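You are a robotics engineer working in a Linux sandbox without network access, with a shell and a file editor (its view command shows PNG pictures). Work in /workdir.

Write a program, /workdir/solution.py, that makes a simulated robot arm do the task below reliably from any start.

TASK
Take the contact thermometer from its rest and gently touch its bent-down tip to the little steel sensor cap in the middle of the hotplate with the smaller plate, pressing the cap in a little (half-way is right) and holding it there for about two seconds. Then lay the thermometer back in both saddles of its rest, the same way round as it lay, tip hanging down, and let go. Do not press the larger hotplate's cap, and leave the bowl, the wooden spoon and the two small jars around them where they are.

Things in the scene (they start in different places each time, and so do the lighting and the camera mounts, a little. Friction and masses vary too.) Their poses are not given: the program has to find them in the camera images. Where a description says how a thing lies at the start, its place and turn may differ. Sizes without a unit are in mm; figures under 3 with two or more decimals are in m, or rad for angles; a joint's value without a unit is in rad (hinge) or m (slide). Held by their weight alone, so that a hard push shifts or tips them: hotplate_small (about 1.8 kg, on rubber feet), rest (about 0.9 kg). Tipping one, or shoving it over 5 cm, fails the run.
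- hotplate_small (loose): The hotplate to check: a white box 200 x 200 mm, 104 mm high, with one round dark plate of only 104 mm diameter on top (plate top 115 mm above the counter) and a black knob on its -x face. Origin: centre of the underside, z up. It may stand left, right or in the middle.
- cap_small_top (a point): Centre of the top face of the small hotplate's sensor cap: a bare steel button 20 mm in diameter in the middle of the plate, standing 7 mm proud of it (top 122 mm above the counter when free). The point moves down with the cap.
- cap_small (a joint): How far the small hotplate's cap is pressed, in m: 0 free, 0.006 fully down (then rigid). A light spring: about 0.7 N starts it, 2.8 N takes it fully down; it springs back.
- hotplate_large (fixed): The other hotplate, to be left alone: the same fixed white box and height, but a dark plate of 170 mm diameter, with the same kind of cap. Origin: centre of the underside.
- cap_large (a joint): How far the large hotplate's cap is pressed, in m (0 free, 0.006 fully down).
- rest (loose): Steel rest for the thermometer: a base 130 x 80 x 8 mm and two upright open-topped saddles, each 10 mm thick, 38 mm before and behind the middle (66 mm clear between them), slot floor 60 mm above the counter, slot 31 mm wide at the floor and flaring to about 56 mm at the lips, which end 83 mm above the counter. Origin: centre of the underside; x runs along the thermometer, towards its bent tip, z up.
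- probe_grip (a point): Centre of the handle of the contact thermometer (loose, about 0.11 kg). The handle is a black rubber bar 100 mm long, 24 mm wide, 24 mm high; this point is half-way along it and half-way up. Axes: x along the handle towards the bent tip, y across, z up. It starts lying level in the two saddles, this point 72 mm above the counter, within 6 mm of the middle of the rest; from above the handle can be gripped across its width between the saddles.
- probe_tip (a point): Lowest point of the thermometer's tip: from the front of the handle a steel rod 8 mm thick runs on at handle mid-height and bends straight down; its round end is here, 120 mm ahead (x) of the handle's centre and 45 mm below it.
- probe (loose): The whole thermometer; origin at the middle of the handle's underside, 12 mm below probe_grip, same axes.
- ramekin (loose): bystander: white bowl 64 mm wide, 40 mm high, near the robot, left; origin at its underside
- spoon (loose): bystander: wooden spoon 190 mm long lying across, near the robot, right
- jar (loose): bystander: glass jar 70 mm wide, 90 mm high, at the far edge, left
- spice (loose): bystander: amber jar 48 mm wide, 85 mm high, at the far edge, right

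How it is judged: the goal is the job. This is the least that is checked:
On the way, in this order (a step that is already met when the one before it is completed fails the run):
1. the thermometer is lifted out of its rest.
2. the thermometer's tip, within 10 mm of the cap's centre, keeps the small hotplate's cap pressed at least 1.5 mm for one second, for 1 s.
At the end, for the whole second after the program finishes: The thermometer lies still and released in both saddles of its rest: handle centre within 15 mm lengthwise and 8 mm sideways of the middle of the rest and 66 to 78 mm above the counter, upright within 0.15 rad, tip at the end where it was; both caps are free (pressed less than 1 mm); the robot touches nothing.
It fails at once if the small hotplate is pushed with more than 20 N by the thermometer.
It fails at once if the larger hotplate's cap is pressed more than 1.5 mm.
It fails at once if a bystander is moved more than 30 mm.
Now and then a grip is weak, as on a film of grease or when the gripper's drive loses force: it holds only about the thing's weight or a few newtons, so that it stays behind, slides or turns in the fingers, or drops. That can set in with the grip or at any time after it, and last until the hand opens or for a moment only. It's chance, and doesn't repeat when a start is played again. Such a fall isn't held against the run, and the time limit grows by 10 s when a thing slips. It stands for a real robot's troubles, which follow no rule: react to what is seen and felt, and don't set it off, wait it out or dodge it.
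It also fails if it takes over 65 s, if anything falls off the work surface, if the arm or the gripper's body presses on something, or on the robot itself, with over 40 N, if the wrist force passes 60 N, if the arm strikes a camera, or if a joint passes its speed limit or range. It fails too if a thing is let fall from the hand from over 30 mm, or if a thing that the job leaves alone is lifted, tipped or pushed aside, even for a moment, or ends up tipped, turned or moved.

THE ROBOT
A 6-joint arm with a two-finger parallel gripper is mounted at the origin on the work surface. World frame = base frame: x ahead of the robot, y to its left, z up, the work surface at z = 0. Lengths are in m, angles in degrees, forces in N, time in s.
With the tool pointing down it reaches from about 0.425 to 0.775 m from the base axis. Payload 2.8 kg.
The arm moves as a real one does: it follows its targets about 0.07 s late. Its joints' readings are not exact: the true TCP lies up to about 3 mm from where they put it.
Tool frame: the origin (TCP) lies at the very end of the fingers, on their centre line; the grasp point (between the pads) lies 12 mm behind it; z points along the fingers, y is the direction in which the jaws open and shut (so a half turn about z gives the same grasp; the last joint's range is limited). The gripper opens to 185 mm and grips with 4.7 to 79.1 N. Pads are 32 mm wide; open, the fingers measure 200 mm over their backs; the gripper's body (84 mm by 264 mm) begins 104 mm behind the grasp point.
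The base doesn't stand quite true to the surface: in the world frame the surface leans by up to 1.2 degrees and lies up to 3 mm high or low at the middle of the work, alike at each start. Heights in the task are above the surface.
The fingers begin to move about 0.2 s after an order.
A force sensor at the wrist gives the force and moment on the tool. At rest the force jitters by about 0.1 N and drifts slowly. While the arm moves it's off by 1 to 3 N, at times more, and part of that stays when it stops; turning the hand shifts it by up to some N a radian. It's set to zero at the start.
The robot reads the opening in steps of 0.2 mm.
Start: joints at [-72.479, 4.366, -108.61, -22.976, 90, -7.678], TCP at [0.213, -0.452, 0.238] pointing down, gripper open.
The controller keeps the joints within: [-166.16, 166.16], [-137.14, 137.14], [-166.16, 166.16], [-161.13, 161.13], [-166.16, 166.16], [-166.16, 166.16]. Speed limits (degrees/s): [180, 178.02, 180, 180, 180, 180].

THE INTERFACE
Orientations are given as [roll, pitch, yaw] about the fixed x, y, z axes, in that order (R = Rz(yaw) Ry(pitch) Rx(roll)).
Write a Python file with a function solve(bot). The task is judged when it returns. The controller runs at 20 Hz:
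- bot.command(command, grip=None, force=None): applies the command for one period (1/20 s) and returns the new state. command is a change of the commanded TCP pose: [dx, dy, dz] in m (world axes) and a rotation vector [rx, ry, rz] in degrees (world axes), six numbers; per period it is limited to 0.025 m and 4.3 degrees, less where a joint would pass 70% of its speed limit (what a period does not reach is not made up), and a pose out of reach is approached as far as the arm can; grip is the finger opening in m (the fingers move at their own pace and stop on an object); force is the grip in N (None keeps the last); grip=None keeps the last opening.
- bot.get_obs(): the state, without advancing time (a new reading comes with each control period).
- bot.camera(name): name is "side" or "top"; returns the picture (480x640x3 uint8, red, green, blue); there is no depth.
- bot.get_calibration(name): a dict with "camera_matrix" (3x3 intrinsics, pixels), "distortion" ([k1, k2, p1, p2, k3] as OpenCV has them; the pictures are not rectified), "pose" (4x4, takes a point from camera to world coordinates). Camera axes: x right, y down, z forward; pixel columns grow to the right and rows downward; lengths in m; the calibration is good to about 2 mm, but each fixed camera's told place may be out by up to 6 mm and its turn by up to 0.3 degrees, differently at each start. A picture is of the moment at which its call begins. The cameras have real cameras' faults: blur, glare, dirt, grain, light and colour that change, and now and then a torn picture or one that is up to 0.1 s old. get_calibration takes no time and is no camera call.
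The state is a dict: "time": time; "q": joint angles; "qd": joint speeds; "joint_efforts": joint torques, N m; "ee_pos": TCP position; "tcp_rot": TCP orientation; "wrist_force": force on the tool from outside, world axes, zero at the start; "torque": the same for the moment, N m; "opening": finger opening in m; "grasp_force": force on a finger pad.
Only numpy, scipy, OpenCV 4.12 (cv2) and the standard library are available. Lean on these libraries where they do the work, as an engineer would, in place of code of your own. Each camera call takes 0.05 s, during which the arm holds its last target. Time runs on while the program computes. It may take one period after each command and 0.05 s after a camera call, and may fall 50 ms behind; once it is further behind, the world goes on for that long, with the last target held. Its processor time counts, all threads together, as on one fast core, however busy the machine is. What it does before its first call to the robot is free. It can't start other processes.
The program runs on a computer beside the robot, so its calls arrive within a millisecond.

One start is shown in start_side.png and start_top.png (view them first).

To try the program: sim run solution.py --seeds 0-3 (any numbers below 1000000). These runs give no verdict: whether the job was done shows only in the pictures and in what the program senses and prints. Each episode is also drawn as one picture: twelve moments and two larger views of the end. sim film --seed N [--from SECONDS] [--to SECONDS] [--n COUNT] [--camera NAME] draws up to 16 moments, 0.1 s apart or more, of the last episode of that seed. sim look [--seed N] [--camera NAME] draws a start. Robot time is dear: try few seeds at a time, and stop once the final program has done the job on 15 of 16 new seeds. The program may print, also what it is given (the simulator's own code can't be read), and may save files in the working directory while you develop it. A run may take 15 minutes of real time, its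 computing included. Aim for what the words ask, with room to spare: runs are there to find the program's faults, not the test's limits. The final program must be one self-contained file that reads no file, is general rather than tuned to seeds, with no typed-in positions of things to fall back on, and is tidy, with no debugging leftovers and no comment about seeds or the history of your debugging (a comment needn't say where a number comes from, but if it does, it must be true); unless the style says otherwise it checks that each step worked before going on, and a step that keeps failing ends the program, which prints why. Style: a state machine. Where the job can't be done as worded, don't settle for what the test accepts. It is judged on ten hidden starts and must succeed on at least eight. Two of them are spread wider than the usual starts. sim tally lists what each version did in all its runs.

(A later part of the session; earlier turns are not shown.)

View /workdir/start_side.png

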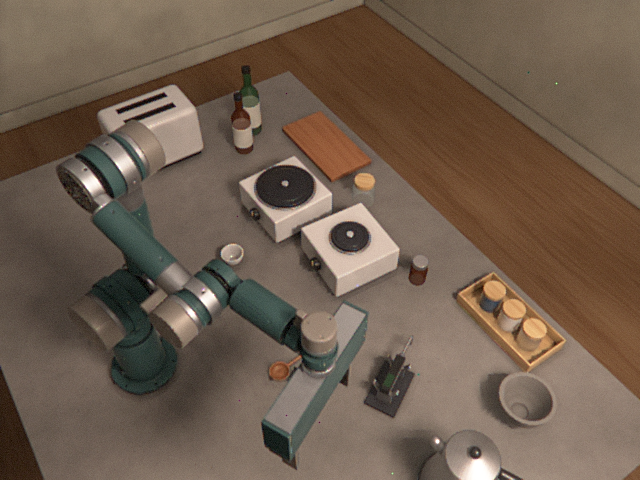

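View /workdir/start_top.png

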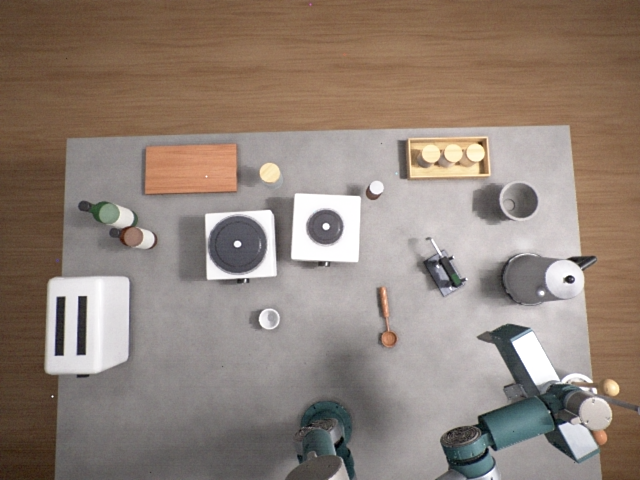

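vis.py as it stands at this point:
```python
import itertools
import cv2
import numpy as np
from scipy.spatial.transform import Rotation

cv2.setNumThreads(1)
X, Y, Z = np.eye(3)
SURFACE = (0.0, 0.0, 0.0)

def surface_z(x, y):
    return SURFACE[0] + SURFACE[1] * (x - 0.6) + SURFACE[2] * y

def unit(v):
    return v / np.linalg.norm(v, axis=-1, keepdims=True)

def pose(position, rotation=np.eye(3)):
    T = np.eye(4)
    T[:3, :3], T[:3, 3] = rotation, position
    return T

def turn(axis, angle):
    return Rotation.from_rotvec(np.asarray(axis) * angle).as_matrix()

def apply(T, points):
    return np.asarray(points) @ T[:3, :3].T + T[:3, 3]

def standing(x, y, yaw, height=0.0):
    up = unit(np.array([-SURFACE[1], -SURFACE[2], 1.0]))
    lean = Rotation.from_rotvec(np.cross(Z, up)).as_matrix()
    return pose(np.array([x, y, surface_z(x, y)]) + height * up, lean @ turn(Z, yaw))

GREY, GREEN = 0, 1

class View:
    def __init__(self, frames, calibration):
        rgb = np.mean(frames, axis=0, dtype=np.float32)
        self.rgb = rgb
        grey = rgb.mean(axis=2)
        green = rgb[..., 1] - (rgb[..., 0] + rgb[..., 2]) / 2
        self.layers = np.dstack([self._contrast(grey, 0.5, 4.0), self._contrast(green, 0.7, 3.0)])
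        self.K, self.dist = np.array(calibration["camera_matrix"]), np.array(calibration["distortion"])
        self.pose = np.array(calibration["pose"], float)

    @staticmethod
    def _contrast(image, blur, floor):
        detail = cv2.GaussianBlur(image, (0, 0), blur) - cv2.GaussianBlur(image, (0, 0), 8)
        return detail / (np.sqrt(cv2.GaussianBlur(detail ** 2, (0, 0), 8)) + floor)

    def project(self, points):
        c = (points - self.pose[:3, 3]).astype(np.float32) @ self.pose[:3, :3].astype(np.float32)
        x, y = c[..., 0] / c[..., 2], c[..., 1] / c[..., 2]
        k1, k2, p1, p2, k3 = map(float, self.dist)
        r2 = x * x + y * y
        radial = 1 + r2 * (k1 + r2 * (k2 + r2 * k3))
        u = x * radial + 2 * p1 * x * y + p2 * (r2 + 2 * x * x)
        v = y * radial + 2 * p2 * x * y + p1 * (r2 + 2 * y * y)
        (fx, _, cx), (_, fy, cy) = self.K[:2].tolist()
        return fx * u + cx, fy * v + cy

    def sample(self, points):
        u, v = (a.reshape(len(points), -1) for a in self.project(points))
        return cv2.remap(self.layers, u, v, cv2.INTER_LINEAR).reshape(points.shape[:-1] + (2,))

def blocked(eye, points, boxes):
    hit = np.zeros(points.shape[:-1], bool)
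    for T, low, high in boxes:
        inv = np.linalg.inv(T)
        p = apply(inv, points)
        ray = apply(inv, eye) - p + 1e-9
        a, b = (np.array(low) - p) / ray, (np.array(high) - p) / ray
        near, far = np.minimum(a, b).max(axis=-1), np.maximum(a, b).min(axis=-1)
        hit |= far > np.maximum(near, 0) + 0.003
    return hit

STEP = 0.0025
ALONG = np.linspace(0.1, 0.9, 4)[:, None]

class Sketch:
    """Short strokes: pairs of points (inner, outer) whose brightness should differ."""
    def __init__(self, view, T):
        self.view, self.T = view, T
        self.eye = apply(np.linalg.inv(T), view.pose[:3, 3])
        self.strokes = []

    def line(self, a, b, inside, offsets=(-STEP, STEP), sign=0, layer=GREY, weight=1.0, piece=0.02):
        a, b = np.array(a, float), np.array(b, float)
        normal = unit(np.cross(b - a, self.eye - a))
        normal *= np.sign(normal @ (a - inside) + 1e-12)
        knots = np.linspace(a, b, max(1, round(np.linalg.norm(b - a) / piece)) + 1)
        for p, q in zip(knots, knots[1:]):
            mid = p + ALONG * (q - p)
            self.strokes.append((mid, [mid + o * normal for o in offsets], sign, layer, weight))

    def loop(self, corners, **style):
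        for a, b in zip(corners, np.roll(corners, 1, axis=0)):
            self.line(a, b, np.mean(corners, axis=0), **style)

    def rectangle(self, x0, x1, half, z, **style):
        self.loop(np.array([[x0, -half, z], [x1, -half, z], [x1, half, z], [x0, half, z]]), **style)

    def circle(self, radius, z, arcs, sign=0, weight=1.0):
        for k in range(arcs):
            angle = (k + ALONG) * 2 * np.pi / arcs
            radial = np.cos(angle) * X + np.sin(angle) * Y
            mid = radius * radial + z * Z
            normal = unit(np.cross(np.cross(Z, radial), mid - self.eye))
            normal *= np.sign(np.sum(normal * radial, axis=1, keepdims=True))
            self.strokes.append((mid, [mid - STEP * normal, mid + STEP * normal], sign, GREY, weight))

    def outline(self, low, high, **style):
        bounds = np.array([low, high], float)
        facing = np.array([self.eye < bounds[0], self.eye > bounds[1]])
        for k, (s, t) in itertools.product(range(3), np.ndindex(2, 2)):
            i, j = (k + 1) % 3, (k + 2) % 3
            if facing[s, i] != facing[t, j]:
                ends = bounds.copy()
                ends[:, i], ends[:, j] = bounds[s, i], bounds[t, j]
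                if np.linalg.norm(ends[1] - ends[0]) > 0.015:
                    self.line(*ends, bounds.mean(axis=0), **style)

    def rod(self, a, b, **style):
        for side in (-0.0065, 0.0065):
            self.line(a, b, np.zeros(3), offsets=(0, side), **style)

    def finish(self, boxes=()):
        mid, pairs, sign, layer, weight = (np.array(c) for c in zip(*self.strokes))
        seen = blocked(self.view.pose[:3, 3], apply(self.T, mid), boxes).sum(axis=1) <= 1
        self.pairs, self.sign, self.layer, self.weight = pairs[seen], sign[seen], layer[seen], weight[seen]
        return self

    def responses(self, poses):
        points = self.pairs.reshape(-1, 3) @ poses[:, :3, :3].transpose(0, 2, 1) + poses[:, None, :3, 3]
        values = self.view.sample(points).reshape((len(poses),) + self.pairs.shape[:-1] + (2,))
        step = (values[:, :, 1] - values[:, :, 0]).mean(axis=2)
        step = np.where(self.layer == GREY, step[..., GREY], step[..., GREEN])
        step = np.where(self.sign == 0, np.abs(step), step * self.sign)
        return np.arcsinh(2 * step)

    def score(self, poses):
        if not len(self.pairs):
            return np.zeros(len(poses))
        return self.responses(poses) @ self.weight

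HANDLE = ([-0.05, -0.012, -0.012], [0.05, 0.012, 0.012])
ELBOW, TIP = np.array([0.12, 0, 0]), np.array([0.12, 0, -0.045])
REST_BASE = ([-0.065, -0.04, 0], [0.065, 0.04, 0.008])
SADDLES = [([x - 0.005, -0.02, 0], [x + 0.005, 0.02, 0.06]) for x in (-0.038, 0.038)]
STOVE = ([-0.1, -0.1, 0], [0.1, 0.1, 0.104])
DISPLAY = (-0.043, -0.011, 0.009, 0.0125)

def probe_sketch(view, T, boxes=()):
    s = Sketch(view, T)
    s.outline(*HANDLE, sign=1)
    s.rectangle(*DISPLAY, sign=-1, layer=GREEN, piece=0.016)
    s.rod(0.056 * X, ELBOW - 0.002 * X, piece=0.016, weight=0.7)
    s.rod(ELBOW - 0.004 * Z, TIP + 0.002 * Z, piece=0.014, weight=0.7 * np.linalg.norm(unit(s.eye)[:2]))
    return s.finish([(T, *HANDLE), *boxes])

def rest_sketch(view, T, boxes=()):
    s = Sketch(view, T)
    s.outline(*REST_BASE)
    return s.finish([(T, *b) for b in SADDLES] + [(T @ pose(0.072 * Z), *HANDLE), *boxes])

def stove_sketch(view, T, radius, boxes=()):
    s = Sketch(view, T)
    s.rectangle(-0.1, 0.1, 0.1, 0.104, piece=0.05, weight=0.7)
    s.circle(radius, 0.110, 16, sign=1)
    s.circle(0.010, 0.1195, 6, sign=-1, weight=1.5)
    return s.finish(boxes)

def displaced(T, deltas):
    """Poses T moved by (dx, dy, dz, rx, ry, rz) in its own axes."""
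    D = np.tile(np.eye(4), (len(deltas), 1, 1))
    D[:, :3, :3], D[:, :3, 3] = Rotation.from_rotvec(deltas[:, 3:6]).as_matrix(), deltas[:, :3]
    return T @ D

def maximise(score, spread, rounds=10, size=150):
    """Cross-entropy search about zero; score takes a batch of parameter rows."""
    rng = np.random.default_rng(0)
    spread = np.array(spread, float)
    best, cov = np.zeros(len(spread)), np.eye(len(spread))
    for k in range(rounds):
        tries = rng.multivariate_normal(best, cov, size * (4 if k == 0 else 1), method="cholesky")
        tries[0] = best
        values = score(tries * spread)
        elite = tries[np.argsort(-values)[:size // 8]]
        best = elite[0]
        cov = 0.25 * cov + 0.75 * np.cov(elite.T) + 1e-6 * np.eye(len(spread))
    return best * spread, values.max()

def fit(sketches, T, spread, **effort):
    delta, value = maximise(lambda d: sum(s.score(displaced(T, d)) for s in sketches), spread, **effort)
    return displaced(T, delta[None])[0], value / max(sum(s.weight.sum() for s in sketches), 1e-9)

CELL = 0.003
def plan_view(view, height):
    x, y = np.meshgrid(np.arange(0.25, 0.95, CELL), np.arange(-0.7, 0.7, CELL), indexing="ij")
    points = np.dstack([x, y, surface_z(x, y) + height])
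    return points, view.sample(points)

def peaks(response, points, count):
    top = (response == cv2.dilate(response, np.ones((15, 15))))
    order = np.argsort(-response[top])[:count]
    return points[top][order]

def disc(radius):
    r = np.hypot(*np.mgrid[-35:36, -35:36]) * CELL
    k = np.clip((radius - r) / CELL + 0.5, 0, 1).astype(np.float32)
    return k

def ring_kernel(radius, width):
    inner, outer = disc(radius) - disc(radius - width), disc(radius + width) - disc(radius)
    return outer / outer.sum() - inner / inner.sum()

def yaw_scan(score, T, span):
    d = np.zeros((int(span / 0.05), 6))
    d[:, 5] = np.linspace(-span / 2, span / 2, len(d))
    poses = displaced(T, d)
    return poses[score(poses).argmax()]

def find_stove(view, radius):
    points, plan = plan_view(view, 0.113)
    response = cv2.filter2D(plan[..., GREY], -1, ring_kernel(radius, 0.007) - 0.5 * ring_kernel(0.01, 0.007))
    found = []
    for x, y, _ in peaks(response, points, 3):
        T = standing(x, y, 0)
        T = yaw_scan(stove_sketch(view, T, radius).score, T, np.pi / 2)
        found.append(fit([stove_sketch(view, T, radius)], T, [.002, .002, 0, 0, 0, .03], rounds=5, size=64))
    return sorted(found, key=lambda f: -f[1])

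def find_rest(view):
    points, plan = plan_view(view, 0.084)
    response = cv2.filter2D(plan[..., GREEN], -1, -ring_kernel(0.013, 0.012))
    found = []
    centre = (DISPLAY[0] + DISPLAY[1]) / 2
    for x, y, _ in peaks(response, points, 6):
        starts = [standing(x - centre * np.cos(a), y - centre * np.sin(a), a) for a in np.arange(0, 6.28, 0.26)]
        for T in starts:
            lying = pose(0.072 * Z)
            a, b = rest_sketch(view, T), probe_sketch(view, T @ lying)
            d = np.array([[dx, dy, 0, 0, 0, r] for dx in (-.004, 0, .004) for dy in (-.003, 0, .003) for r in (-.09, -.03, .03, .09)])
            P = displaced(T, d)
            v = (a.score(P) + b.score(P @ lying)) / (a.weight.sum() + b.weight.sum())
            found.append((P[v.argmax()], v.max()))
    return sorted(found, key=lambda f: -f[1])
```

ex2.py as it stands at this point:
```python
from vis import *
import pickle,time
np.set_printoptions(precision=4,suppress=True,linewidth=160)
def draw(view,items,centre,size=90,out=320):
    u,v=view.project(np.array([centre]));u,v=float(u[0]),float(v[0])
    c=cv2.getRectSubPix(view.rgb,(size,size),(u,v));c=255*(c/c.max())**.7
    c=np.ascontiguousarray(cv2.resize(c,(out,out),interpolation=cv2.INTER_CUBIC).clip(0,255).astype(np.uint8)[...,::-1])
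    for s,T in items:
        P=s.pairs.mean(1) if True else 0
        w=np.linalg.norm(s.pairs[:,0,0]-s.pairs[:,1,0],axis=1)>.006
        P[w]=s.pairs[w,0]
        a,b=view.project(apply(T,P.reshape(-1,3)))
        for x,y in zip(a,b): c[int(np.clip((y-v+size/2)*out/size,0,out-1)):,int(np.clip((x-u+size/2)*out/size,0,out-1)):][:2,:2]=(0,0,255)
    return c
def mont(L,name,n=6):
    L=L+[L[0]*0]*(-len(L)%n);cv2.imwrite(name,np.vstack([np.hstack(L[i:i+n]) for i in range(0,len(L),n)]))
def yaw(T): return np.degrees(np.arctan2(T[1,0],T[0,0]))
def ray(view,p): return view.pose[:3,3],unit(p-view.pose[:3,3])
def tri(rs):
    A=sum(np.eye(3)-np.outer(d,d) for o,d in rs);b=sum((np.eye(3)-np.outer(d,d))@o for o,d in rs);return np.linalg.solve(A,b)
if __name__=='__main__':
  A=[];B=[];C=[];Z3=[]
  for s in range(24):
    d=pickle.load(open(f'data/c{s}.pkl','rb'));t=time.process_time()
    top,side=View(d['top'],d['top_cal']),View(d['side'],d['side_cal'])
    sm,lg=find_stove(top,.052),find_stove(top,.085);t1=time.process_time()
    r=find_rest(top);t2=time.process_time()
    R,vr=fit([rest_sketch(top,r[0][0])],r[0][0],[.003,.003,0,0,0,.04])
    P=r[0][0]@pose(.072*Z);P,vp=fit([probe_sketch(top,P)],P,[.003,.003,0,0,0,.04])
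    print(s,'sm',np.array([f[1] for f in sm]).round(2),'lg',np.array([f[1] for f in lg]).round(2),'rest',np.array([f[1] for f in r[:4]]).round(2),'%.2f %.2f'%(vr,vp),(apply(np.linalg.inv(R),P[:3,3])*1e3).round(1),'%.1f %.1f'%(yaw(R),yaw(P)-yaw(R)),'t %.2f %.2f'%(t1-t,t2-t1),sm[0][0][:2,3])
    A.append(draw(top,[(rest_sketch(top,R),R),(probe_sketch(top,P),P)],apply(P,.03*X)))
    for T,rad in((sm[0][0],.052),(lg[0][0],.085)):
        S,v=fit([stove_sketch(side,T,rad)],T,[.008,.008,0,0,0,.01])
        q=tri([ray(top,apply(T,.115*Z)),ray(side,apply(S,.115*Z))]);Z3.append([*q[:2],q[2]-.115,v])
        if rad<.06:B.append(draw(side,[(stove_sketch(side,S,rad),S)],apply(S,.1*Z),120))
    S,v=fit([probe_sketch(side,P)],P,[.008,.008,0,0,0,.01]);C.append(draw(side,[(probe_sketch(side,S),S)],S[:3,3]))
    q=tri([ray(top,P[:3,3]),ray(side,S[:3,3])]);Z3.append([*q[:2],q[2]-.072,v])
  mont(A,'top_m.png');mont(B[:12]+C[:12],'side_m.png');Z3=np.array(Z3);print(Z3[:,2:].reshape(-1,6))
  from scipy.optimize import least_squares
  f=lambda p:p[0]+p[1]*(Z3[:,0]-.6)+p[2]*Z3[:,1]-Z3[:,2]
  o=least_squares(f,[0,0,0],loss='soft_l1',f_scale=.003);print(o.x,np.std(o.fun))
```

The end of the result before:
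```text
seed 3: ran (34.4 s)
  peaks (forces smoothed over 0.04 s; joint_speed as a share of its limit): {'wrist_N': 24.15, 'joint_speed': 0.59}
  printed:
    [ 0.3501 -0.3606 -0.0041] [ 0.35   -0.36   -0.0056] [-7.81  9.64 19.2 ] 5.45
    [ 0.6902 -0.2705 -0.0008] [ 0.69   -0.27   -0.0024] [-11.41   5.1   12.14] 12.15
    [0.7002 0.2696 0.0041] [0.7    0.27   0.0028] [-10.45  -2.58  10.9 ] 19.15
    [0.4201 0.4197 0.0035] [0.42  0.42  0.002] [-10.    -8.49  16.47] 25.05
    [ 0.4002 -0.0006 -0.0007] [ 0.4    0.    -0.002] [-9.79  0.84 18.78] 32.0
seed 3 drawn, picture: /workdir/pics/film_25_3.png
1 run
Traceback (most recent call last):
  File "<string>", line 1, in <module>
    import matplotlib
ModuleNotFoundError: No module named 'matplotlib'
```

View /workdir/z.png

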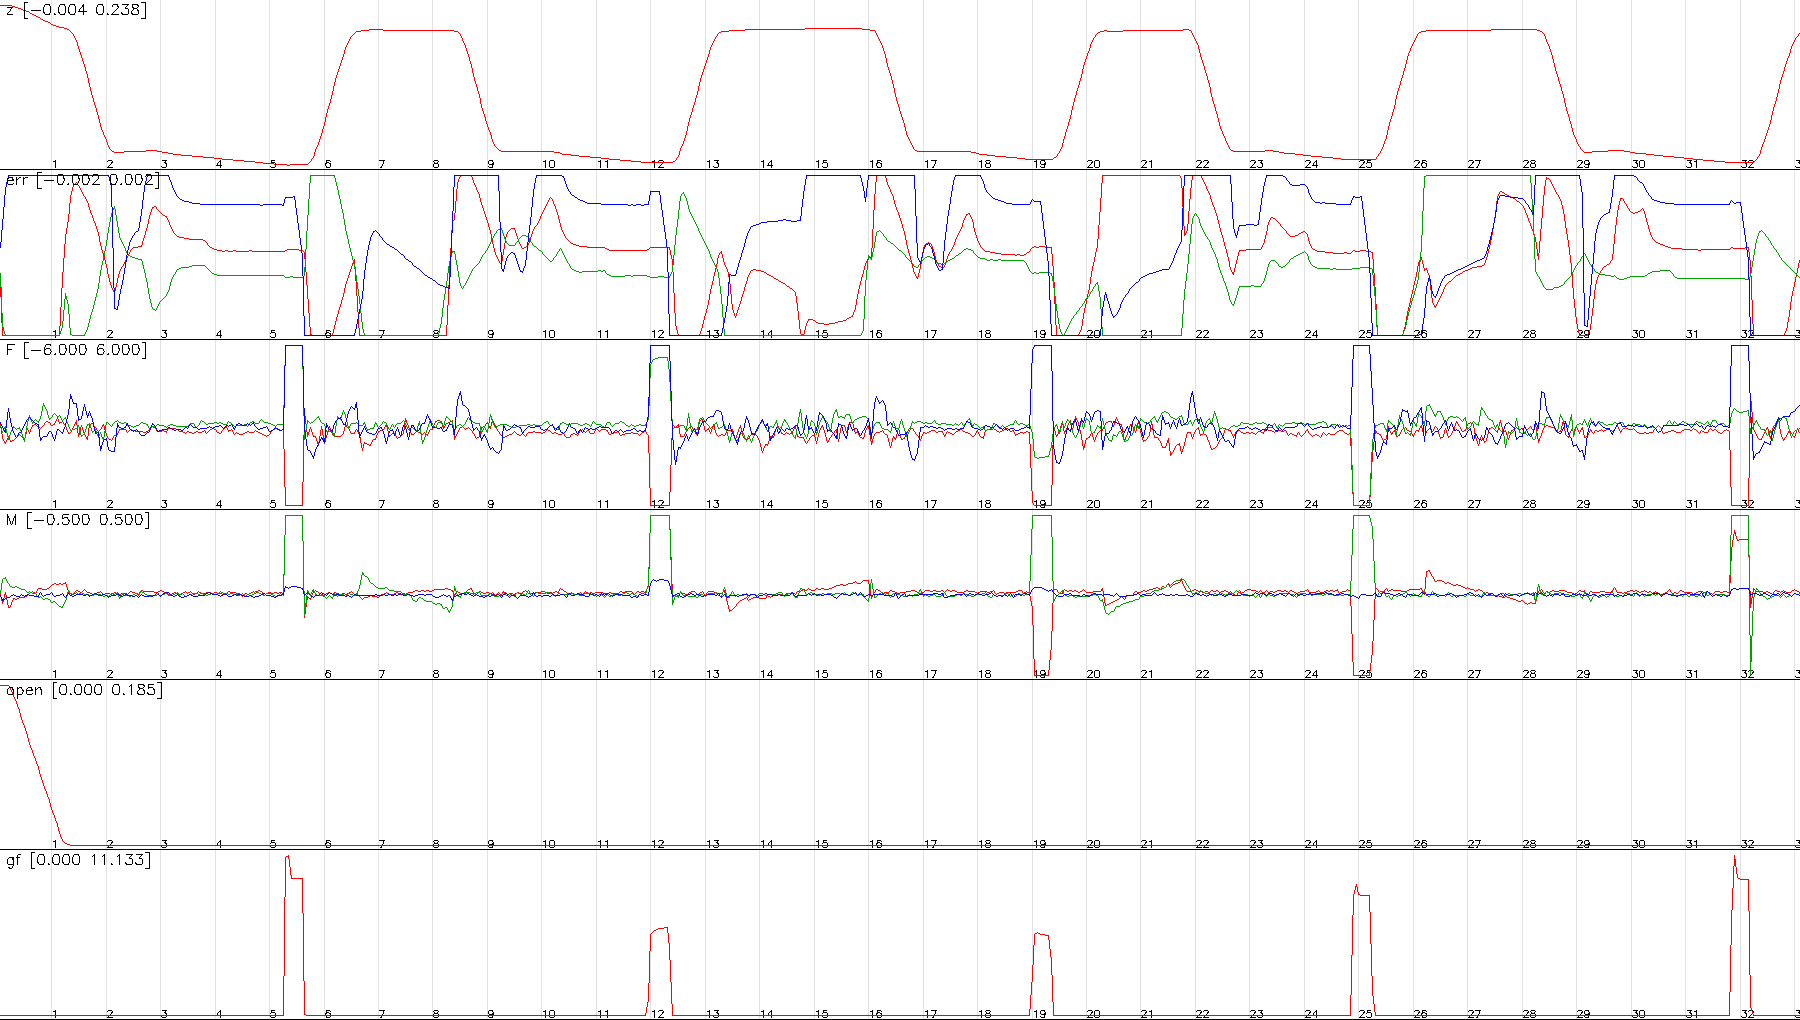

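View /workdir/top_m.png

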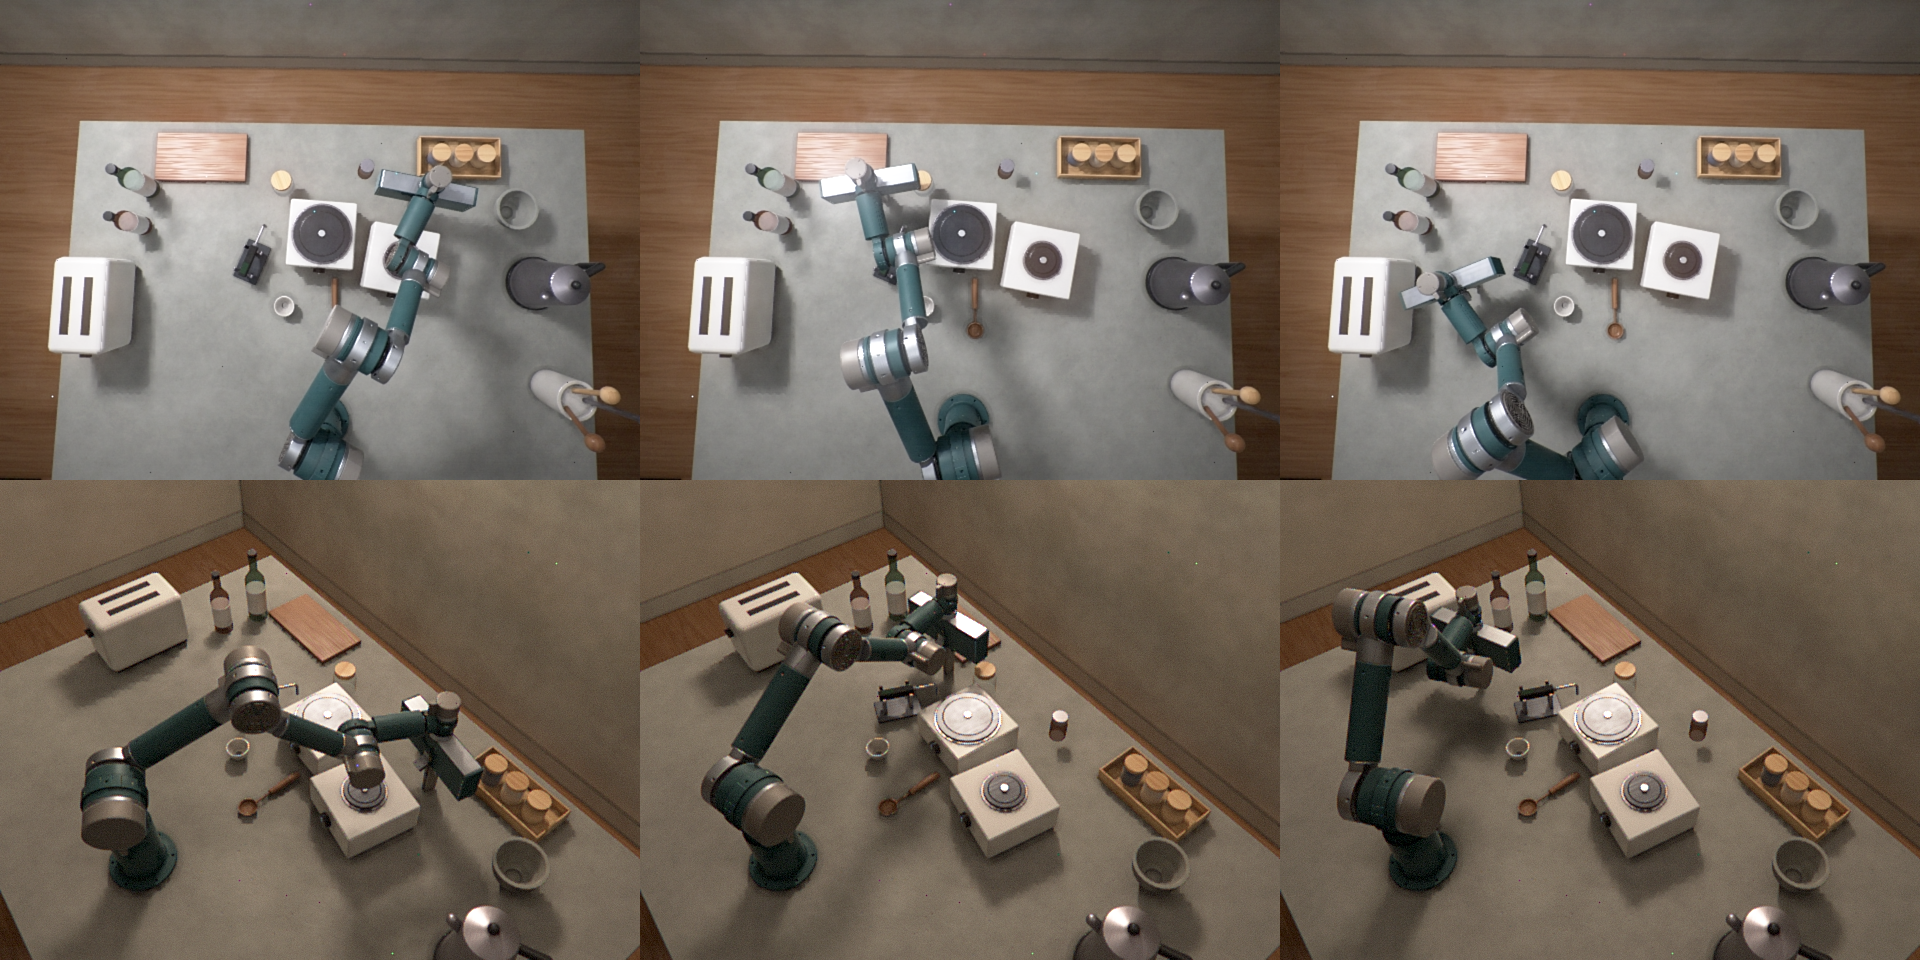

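```bash
cd /workdir; cat > ex3.py <<'E'
from ex2 import *
from scipy.optimize import least_squares
log,pics,ct,cs=pickle.load(open('data/e1.pkl','rb'));g=lambda k:np.array([o[k] for o in log])
P=np.array([p[0]['ee_pos'] for p in pics]);A=np.c_[np.ones(5),P[:,0]-.6,P[:,1]];c=np.linalg.lstsq(A,P[:,2]+.0003)[0];print('plane',c,A@c-P[:,2])
q=np.radians(g('q'));p=g('ee_pos');t=g('time')
r=p[:,0]*np.cos(q[:,0])+p[:,1]*np.sin(q[:,0]);l=-p[:,0]*np.sin(q[:,0])+p[:,1]*np.cos(q[:,0]);print('lat',l.mean(),l.std())
a=q[:,1];b=q[:,1]-q[:,2]
f=lambda x:np.r_[x[0]*np.sin(a)+x[1]*np.sin(b)+x[2]-r,x[0]*np.cos(a)+x[1]*np.cos(b)+x[3]-p[:,2]]
o=least_squares(f,[.4,.3,.2,0]);print(o.x,o.fun.std())
m=(t>3.3)&(t<5);print(g('wrist_force')[m].std(0),g('torque')[m].std(0))
for o,_,_ in pics:print(o['wrist_force'],o['torque'],o['q'])
L=[]
for o,a,b in pics[:4]:
  for im,cal in((a,ct),(b,cs)):
    v=View([im],cal);u,w=v.project(o['ee_pos'][None]+[0,0,.15]);c=cv2.resize(cv2.getRectSubPix(im,(160,160),(float(u[0]),float(w[0]))),(480,480),interpolation=2)[...,::-1].copy()
    for h in np.arange(0,.41,.05):
      a_,b_=v.project(o['ee_pos'][None]+[0,0,h]);cv2.circle(c,(int((a_[0]-u[0]+80)*3),int((b_[0]-w[0]+80)*3)),2,(0,0,255),-1)
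    L.append(c)
mont(L,'z.png',4)
E
python3 ex3.py
```

View /workdir/z.png

```text
plane [0.0012 0.0075 0.0091] [0.0002 0.0003 0.0003 0.0002 0.0004]
lat 0.06679907210475548 0.00016352243617923445
[ 0.3636  0.2778  0.2127 -0.0153] 0.0011554500052443851
[0.1508 0.1431 0.1488] [0.0075 0.0066 0.0068]
[-8.2234  9.5728 18.7853] [2.4575 1.8927 0.0511] [ -53.5027   38.9511 -129.3875  -78.5201   90.04    -30.6246]
[-12.1545   5.0326  11.8181] [1.3335 2.8093 0.0978] [-26.5807  58.4973 -70.7014 -39.3243  90.0111 -15.891 ]
[-10.9453  -2.4298  10.6816] [-0.5077  2.5003  0.0439] [ 15.9601  59.1818 -67.7395 -37.0446  89.9631   5.4113]
[-10.5897  -8.391   16.1917] [-2.0237  2.3315  0.0007] [  38.5304   43.2082 -109.3696  -62.7353   89.9568   16.0191]
[-10.1485   0.9393  18.6065] [0.3494 2.2741 0.04  ] [  -9.6967   37.3514 -150.8434  -98.3952   89.9992   -9.7006]
```

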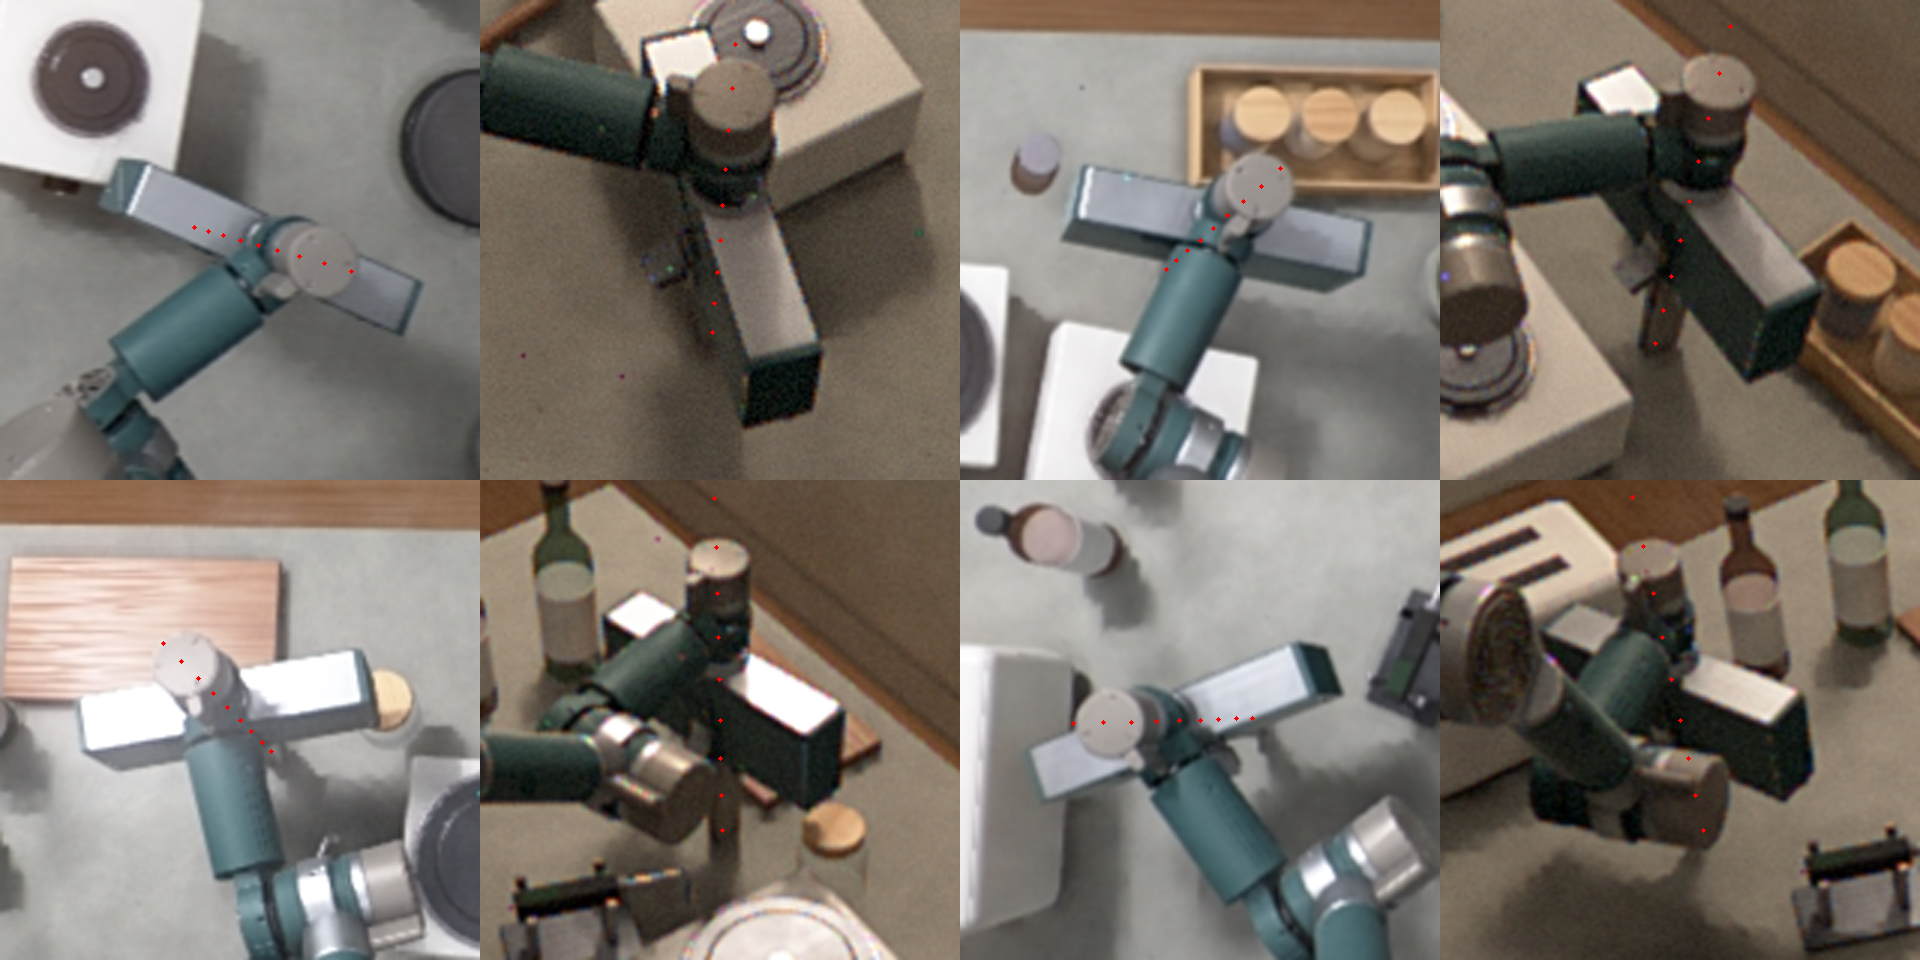

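```bash
cd /workdir; python3 - <<'E'
s=open('vis.py').read()
s=s.replace("SURFACE = (0.0, 0.0, 0.0)","SURFACE = (0.0012, 0.0075, 0.0091)")
a=s.index("STEP = 0.0025");b=s.index("HANDLE = (")
s=s[:a]+'''class Sketch:
    """How a thing should look in one view: short strokes along its edges and rods, in its own axes."""

    ALONG = np.linspace(0.125, 0.875, 4)[:, None]

    def __init__(self, view, T):
        self.view, self.T = view, T
        self.eye = apply(np.linalg.inv(T), view.pose[:3, 3])
        self.strokes = []

    def stroke(self, points, outward, sign=0, weight=1.0, layer=GREY, ridge=False, width=0.0025):
        """sign: 1 if brighter outside (for a ridge: in the middle), -1 if darker, 0 if either."""
        rows = [points + side * width * outward for side in (-1, 0, 1)]
        self.strokes.append((rows, sign, weight, layer, ridge))

    def line(self, a, b, inside, piece=0.02, **style):
        normal = unit(np.cross(b - a, self.eye - a))
        normal *= np.copysign(1, normal @ (a - inside))
        knots = np.linspace(a, b, max(1, round(np.linalg.norm(b - a) / piece)) + 1)
        for p, q in zip(knots, knots[1:]):
            self.stroke(p + self.ALONG * (q - p), normal, **style)

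    def rectangle(self, x0, x1, half, z, **style):
        corners = np.array([[x0, -half, z], [x1, -half, z], [x1, half, z], [x0, half, z]])
        for a, b in zip(corners, np.roll(corners, 1, axis=0)):
            self.line(a, b, corners.mean(axis=0), **style)

    def circle(self, radius, z, arcs, **style):
        for k in range(arcs):
            angle = (k + self.ALONG) * 2 * np.pi / arcs
            radial = np.cos(angle) * X + np.sin(angle) * Y
            points = radius * radial + z * Z
            self.stroke(points, unit(np.cross(np.cross(Z, radial), self.eye - points)), **style)

    def outline(self, low, high, **style):
        """The silhouette of a box."""
        bounds = np.array([low, high], float)
        facing = np.array([self.eye < bounds[0], self.eye > bounds[1]])
        for k, s, t in np.ndindex(3, 2, 2):
            i, j = (k + 1) % 3, (k + 2) % 3
            if facing[s, i] != facing[t, j]:
                ends = bounds.copy()
                ends[:, i], ends[:, j] = bounds[s, i], bounds[t, j]
                if np.linalg.norm(np.cross(ends[1] - ends[0], unit(self.eye))) > 0.008:
                    self.line(*ends, bounds.mean(axis=0), **style)

    def finish(self, boxes):
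        """Drop the strokes that the boxes hide."""
        columns = [np.array(c) for c in zip(*self.strokes)]
        seen = blocked(self.view.pose[:3, 3], apply(self.T, columns[0][:, 1]), boxes).sum(axis=1) <= 1
        self.points, self.sign, self.weight, self.layer, self.ridge = (c[seen] for c in columns)
        return self

    def score(self, poses):
        """How well the picture shows the strokes, for each of a batch of poses."""
        if not len(self.points):
            return np.zeros(len(poses))
        points = self.points.reshape(-1, 3) @ poses[:, :3, :3].transpose(0, 2, 1) + poses[:, None, :3, 3]
        values = self.view.sample(points).reshape((len(poses),) + self.points.shape[:-1] + (2,))
        values = np.where(self.layer[:, None, None] == GREY, values[..., GREY], values[..., GREEN])
        inner, middle, outer = np.moveaxis(values @ np.full(4, 0.25, np.float32), -1, 0)
        contrast = np.where(self.ridge, middle - (inner + outer) / 2, outer - inner)
        contrast = np.where(self.sign == 0, np.abs(contrast), contrast * self.sign)
        contrast = np.where(self.ridge, np.maximum(contrast - 0.4 * np.abs(outer - inner), 0), contrast)
        return np.arcsinh(2 * contrast) @ self.weight

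'''+s[b:]
s=s.replace('''    s.rod(0.056 * X, ELBOW - 0.002 * X, piece=0.016, weight=0.7)
    s.rod(ELBOW - 0.004 * Z, TIP + 0.002 * Z, piece=0.014, weight=0.7 * np.linalg.norm(unit(s.eye)[:2]))
''','''    rod = dict(inside=np.zeros(3), ridge=True, piece=0.015)
    s.line(0.056 * X, ELBOW - 0.002 * X, width=0.007, weight=1.5, **rod)
    s.line(0.056 * X, ELBOW - 0.002 * X, width=0.0035, sign=1, weight=1.0, **rod)
    s.line(ELBOW - 0.004 * Z, TIP + 0.002 * Z, width=0.007, weight=2.5 * np.linalg.norm(unit(s.eye)[:2]), **rod)
''').replace("s.outline(*HANDLE, sign=1)","s.outline(*HANDLE, sign=1, weight=0.6)")
open('vis.py','w').write(s)
s=open('ex2.py').read()
s=s.replace('''        P=s.pairs.mean(1) if True else 0
        w=np.linalg.norm(s.pairs[:,0,0]-s.pairs[:,1,0],axis=1)>.006
        P[w]=s.pairs[w,0]
''','''        P=s.points[:,1]
        if not len(P):continue
''')
open('ex2.py','w').write(s)
E
cat > ex4.py <<'E'
from ex2 import *
import vis
acc={0:[],1:[]};D=[];A=[]
for s in range(24):
    d=pickle.load(open(f'data/c{s}.pkl','rb'))
    top,side=View(d['top'],d['top_cal']),View(d['side'],d['side_cal'])
    sm,lg=find_stove(top,.052)[0][0],find_stove(top,.085)[0][0]
    r=find_rest(top)
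    R,vr=fit([rest_sketch(top,r[0][0])],r[0][0],[.003,.003,0,0,0,.04])
    P=R@pose(.072*Z);P,vp=fit([probe_sketch(top,P)],P,[.004,.002,0,0,0,.02])
    bx=[(sm,*STOVE),(lg,*STOVE)]
    sk=[stove_sketch(side,sm,.052),stove_sketch(side,lg,.085),rest_sketch(side,R,bx)]
    def mv(dd):
        return displaced(pose([.55,0,.1]),dd)@pose([-.55,0,-.1])
    t=time.process_time()
    dd,v=maximise(lambda dd:sum(k.score(mv(dd)@k.T) for k in sk),[.009,.009,.004,0,0,.004],rounds=10,size=96)
    t=time.process_time()-t
    side.pose=np.linalg.inv(mv(dd[None])[0])@side.pose
    res=[apply(np.linalg.inv(k.T),fit([k],k.T,[.002,.002,0,0,0,.005])[0][:3,3])[:2]*1e3 for k in sk]
    S,vs=fit([probe_sketch(side,P,bx)],P,[.004,.004,0,0,0,.02])
    e=apply(np.linalg.inv(P),S[:3,3])*1e3;D.append([*e[:2],yaw(S)-yaw(P),*(apply(np.linalg.inv(P),apply(S,TIP))-TIP)[:2]*1e3])
    print(s,'%.2f'%t,(dd*1e3).round(1),np.ravel(res).round(1),'|',(apply(np.linalg.inv(R),P[:3,3])*1e3).round(1)[:2],'%.1f'%(yaw(P)-yaw(R)),np.round(D[-1],1),'%.2f %.2f'%(vp,vs),[round(f[1],2) for f in r[:3]])
    x,y=np.meshgrid(np.arange(-.07,.14,.00025),np.arange(-.03,.03,.00025))
    for k,v in enumerate((top,side)):
        u,w=v.project(apply(P,np.dstack([x,y,np.where(x<.052,.012,0)]))); im=cv2.remap(v.rgb,u,w,2);acc[k].append(im/im.mean()*100)
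    A.append(draw(top,[(rest_sketch(top,R),R),(probe_sketch(top,P),P)],apply(P,.03*X)))
print(np.mean(D,0),np.std(D,0))
im=np.vstack([np.mean(acc[k],0) for k in (0,1)])[...,::-1].clip(0,255).astype(np.uint8).copy()
for x in np.arange(-.07,.14,.01):cv2.line(im,(int((x+.07)*4000),230),(int((x+.07)*4000),250),(0,0,255))
cv2.imwrite('z.png',im);mont(A,'top_m.png')
E
python3 ex4.py
```

View /workdir/z.png

```text
0 0.04 [-9.8 -0.4 -3.8 -0.   0.   3.5] [-0.1  0.  -0.1 -0.3  0.8  0.7] | [-5.2 -0.9] 0.4 [ 0.3  1.5 -1.9  0.2 -2.5] 0.87 1.35 [np.float64(0.85), np.float64(0.57), np.float64(0.54)]
1 0.05 [  2.8 -15.6  -2.1  -0.   -0.    2.9] [-0.1 -0.1  0.  -0.6  0.2  1.1] | [ 6.3 -1.1] 0.5 [-4.2  1.5 -1.7 -4.2 -2. ] 0.94 1.33 [np.float64(1.03), np.float64(0.97), np.float64(0.63)]
2 0.05 [ 0.5  5.2  1.2  0.  -0.   2.4] [-0.1 -0.2  0.   0.   0.5  0.6] | [-4.1 -6.6] 4.6 [ 0.3  7.  -5.1 -0.2 -3.8] 0.67 1.13 [np.float64(0.88), np.float64(0.58), np.float64(0.5)]
3 0.05 [  5.    5.6 -13.3  -0.   -0.    4. ] [ 0.  -0.1  0.1  0.2 -0.8  0.5] | [1.  0.7] 1.1 [1.9 2.3 0.7 1.9 3.8] 1.40 1.51 [np.float64(1.3), np.float64(0.73), np.float64(0.52)]
4 0.04 [-3.7 -1.6  1.8 -0.   0.   7.8] [ 0.3 -0.4 -0.1 -0.1  0.2  0.8] | [ 2.9 -0.7] -1.1 [ 1.  -0.5  0.3  1.   0.3] 1.21 1.17 [np.float64(1.35), np.float64(1.21), np.float64(0.59)]
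5 0.04 [-7.  -5.4 13.9  0.  -0.   3.4] [ 0.3  0.7 -1.  -1.6 -0.3  2. ] | [3.1 1.2] 0.2 [ 1.7 -0.7 -3.1  1.6 -7.1] 1.28 1.40 [np.float64(1.01), np.float64(0.7), np.float64(0.63)]
6 0.04 [ 5.9  3.9  1.9  0.  -0.  -4.2] [ 0.2  0.4 -0.1 -0.4 -0.5 -0.8] | [ 8.6 -1.5] -1.0 [-3.7  0.6  1.9 -3.8  4.7] 0.63 1.05 [np.float64(0.95), np.float64(0.62), np.float64(0.51)]
7 0.04 [-3.2  4.8  0.1 -0.  -0.   0.4] [ 0.1 -0.1 -0.1 -0.2 -0.3  0.8] | [ 0.9 -0.8] 0.9 [-0.6  1.8  0.3 -0.6  2.6] 0.93 1.42 [np.float64(1.11), np.float64(0.74), np.float64(0.67)]
8 0.05 [-2.3 -4.4 -6.3  0.   0.   4.3] [-0.1 -0.7 -0.   0.2 -0.4  0.8] | [-5.4  3. ] -1.2 [ 2.8 -2.5  2.8  2.6  3.3] 1.04 1.42 [np.float64(1.03), np.float64(0.63), np.float64(0.57)]
9 0.04 [-15.    4.9  -1.6   0.   -0.    5.8] [ 0.1  0.2 -0.2  0.1  0.9  0.3] | [ 8.8 -1.6] 0.6 [-2.6  1.8 -2.7 -2.7 -3.9] 0.63 1.32 [np.float64(0.68), np.float64(0.66), np.float64(0.53)]
10 0.04 [-5.7  6.3  4.9 -0.   0.   3.4] [ 0.   0.2 -0.3 -0.5  0.6  1.1] | [ 6.1 -1. ] -1.1 [-3.5  0.8 -1.4 -3.5 -2.1] 0.80 1.19 [np.float64(0.89), np.float64(0.77), np.float64(0.72)]
11 0.04 [ 5.5  1.   4.3  0.  -0.   1. ] [-0.3 -0.6  0.5  0.   1.2  0. ] | [-1.2  1.9] -1.0 [ 0.8 -2.5  1.8  0.8  1.2] 1.13 1.32 [np.float64(1.06), np.float64(0.76), np.float64(0.52)]
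12 0.04 [-8.4  0.5  1.3  0.   0.  10.4] [-0.1 -0.   0.  -0.2 -0.   0.2] | [-2.2 -0.1] -1.7 [-0.6 -0.1  1.1 -0.6  2.2] 1.31 1.69 [np.float64(1.34), np.float64(1.24), np.float64(0.71)]
13 0.04 [-10.1  -1.6  -2.2  -0.   -0.    0.5] [-0.   0.2 -0.   0.3 -0.9 -0.6] | [-0.5 -0.6] 0.6 [2.6 0.2 0.7 2.6 1.8] 1.48 1.42 [np.float64(1.24), np.float64(0.69), np.float64(0.51)]
14 0.04 [ 2.3 -3.3 -6.8  0.  -0.  -0.1] [-0.1 -0.   0.   0.   0.3 -0.5] | [-4.1  0.3] -1.2 [ 1.8 -1.6  1.7  1.8  1.9] 1.18 1.62 [np.float64(1.16), np.float64(0.68), np.float64(0.51)]
15 0.04 [-2.2 -1.3 -5.4 -0.  -0.  -3. ] [-0.2 -0.2  0.3  0.2  0.5 -0.4] | [5.4 0.3] -4.0 [ 0.5 -2.7  2.7  0.4  2.9] 1.31 1.37 [np.float64(0.86), np.float64(0.58), np.float64(0.53)]
16 0.04 [ 3.7 -0.2  3.9  0.   0.   5.1] [ 0.1 -0.3 -0.1  0.2  0.2  0.4] | [4.7 4.8] -1.3 [-3.1 -5.7  1.1 -3.1 -3.3] 0.84 1.20 [np.float64(0.96), np.float64(0.7), np.float64(0.57)]
17 0.04 [ 2.1 -9.1  2.8 -0.  -0.   0.5] [-0.2  0.1  0.1  0.4  0.5 -0.5] | [7.  0.8] 0.5 [-1.5 -1.2 -1.1 -1.5 -3.6] 1.12 1.36 [np.float64(1.03), np.float64(0.76), np.float64(0.76)]
18 0.04 [-6.7 -0.3 11.3 -0.  -0.  -0.1] [-0.2  0.4 -0.  -0.9 -0.   0. ] | [ 5.1 -2.2] 0.4 [1.7 0.9 0.6 1.7 2.2] 1.41 1.22 [np.float64(1.11), np.float64(0.95), np.float64(0.86)]
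19 0.05 [-3.3 -6.8  4.2 -0.  -0.  -0.5] [ 0.2 -0.2 -0.1  0.4 -0.1 -0.1] | [ 1.1 -0.2] -0.9 [0.1 2.6 0.2 0.1 3.1] 1.54 1.64 [np.float64(1.45), np.float64(0.67), np.float64(0.59)]
20 0.04 [ 3.   3.3 -5.3 -0.  -0.   1.3] [-0.3 -0.6  0.4  0.3  0.1  0.6] | [-5.1  3.3] -1.6 [ 1.3 -2.7  2.6  1.2  2.7] 1.25 1.43 [np.float64(1.05), np.float64(0.72), np.float64(0.62)]
21 0.04 [-8.2 -6.2 -8.5 -0.  -0.  -1.2] [-0.1 -0.3  0.   0.3 -1.   1.5] | [-2.8  0.2] 0.3 [0.3 0.3 0.5 0.3 1.4] 1.29 1.35 [np.float64(1.06), np.float64(0.77), np.float64(0.64)]
22 0.04 [-3.7  1.5  2.1 -0.  -0.   1.3] [ 0.1  0.2  0.1  0.  -0.3  6. ] | [ 1.3 -0.9] 0.8 [2.1 0.9 0.4 2.1 1.8] 1.25 1.63 [np.float64(1.17), np.float64(0.74), np.float64(0.53)]
23 0.04 [-10.6   0.8  -1.5   0.    0.    7.3] [ 0.2 -0.2  0.3  0.6 -2.3 -0.8] | [0.5 0.3] -1.6 [ 1.6 -0.3  1.1  1.6  2. ] 0.97 1.66 [np.float64(0.96), np.float64(0.51), np.float64(0.49)]
[ 0.0479  0.0795  0.1528 -0.0204  0.3999] [2.0483 2.4057 1.9275 2.0472 3.0376]
```

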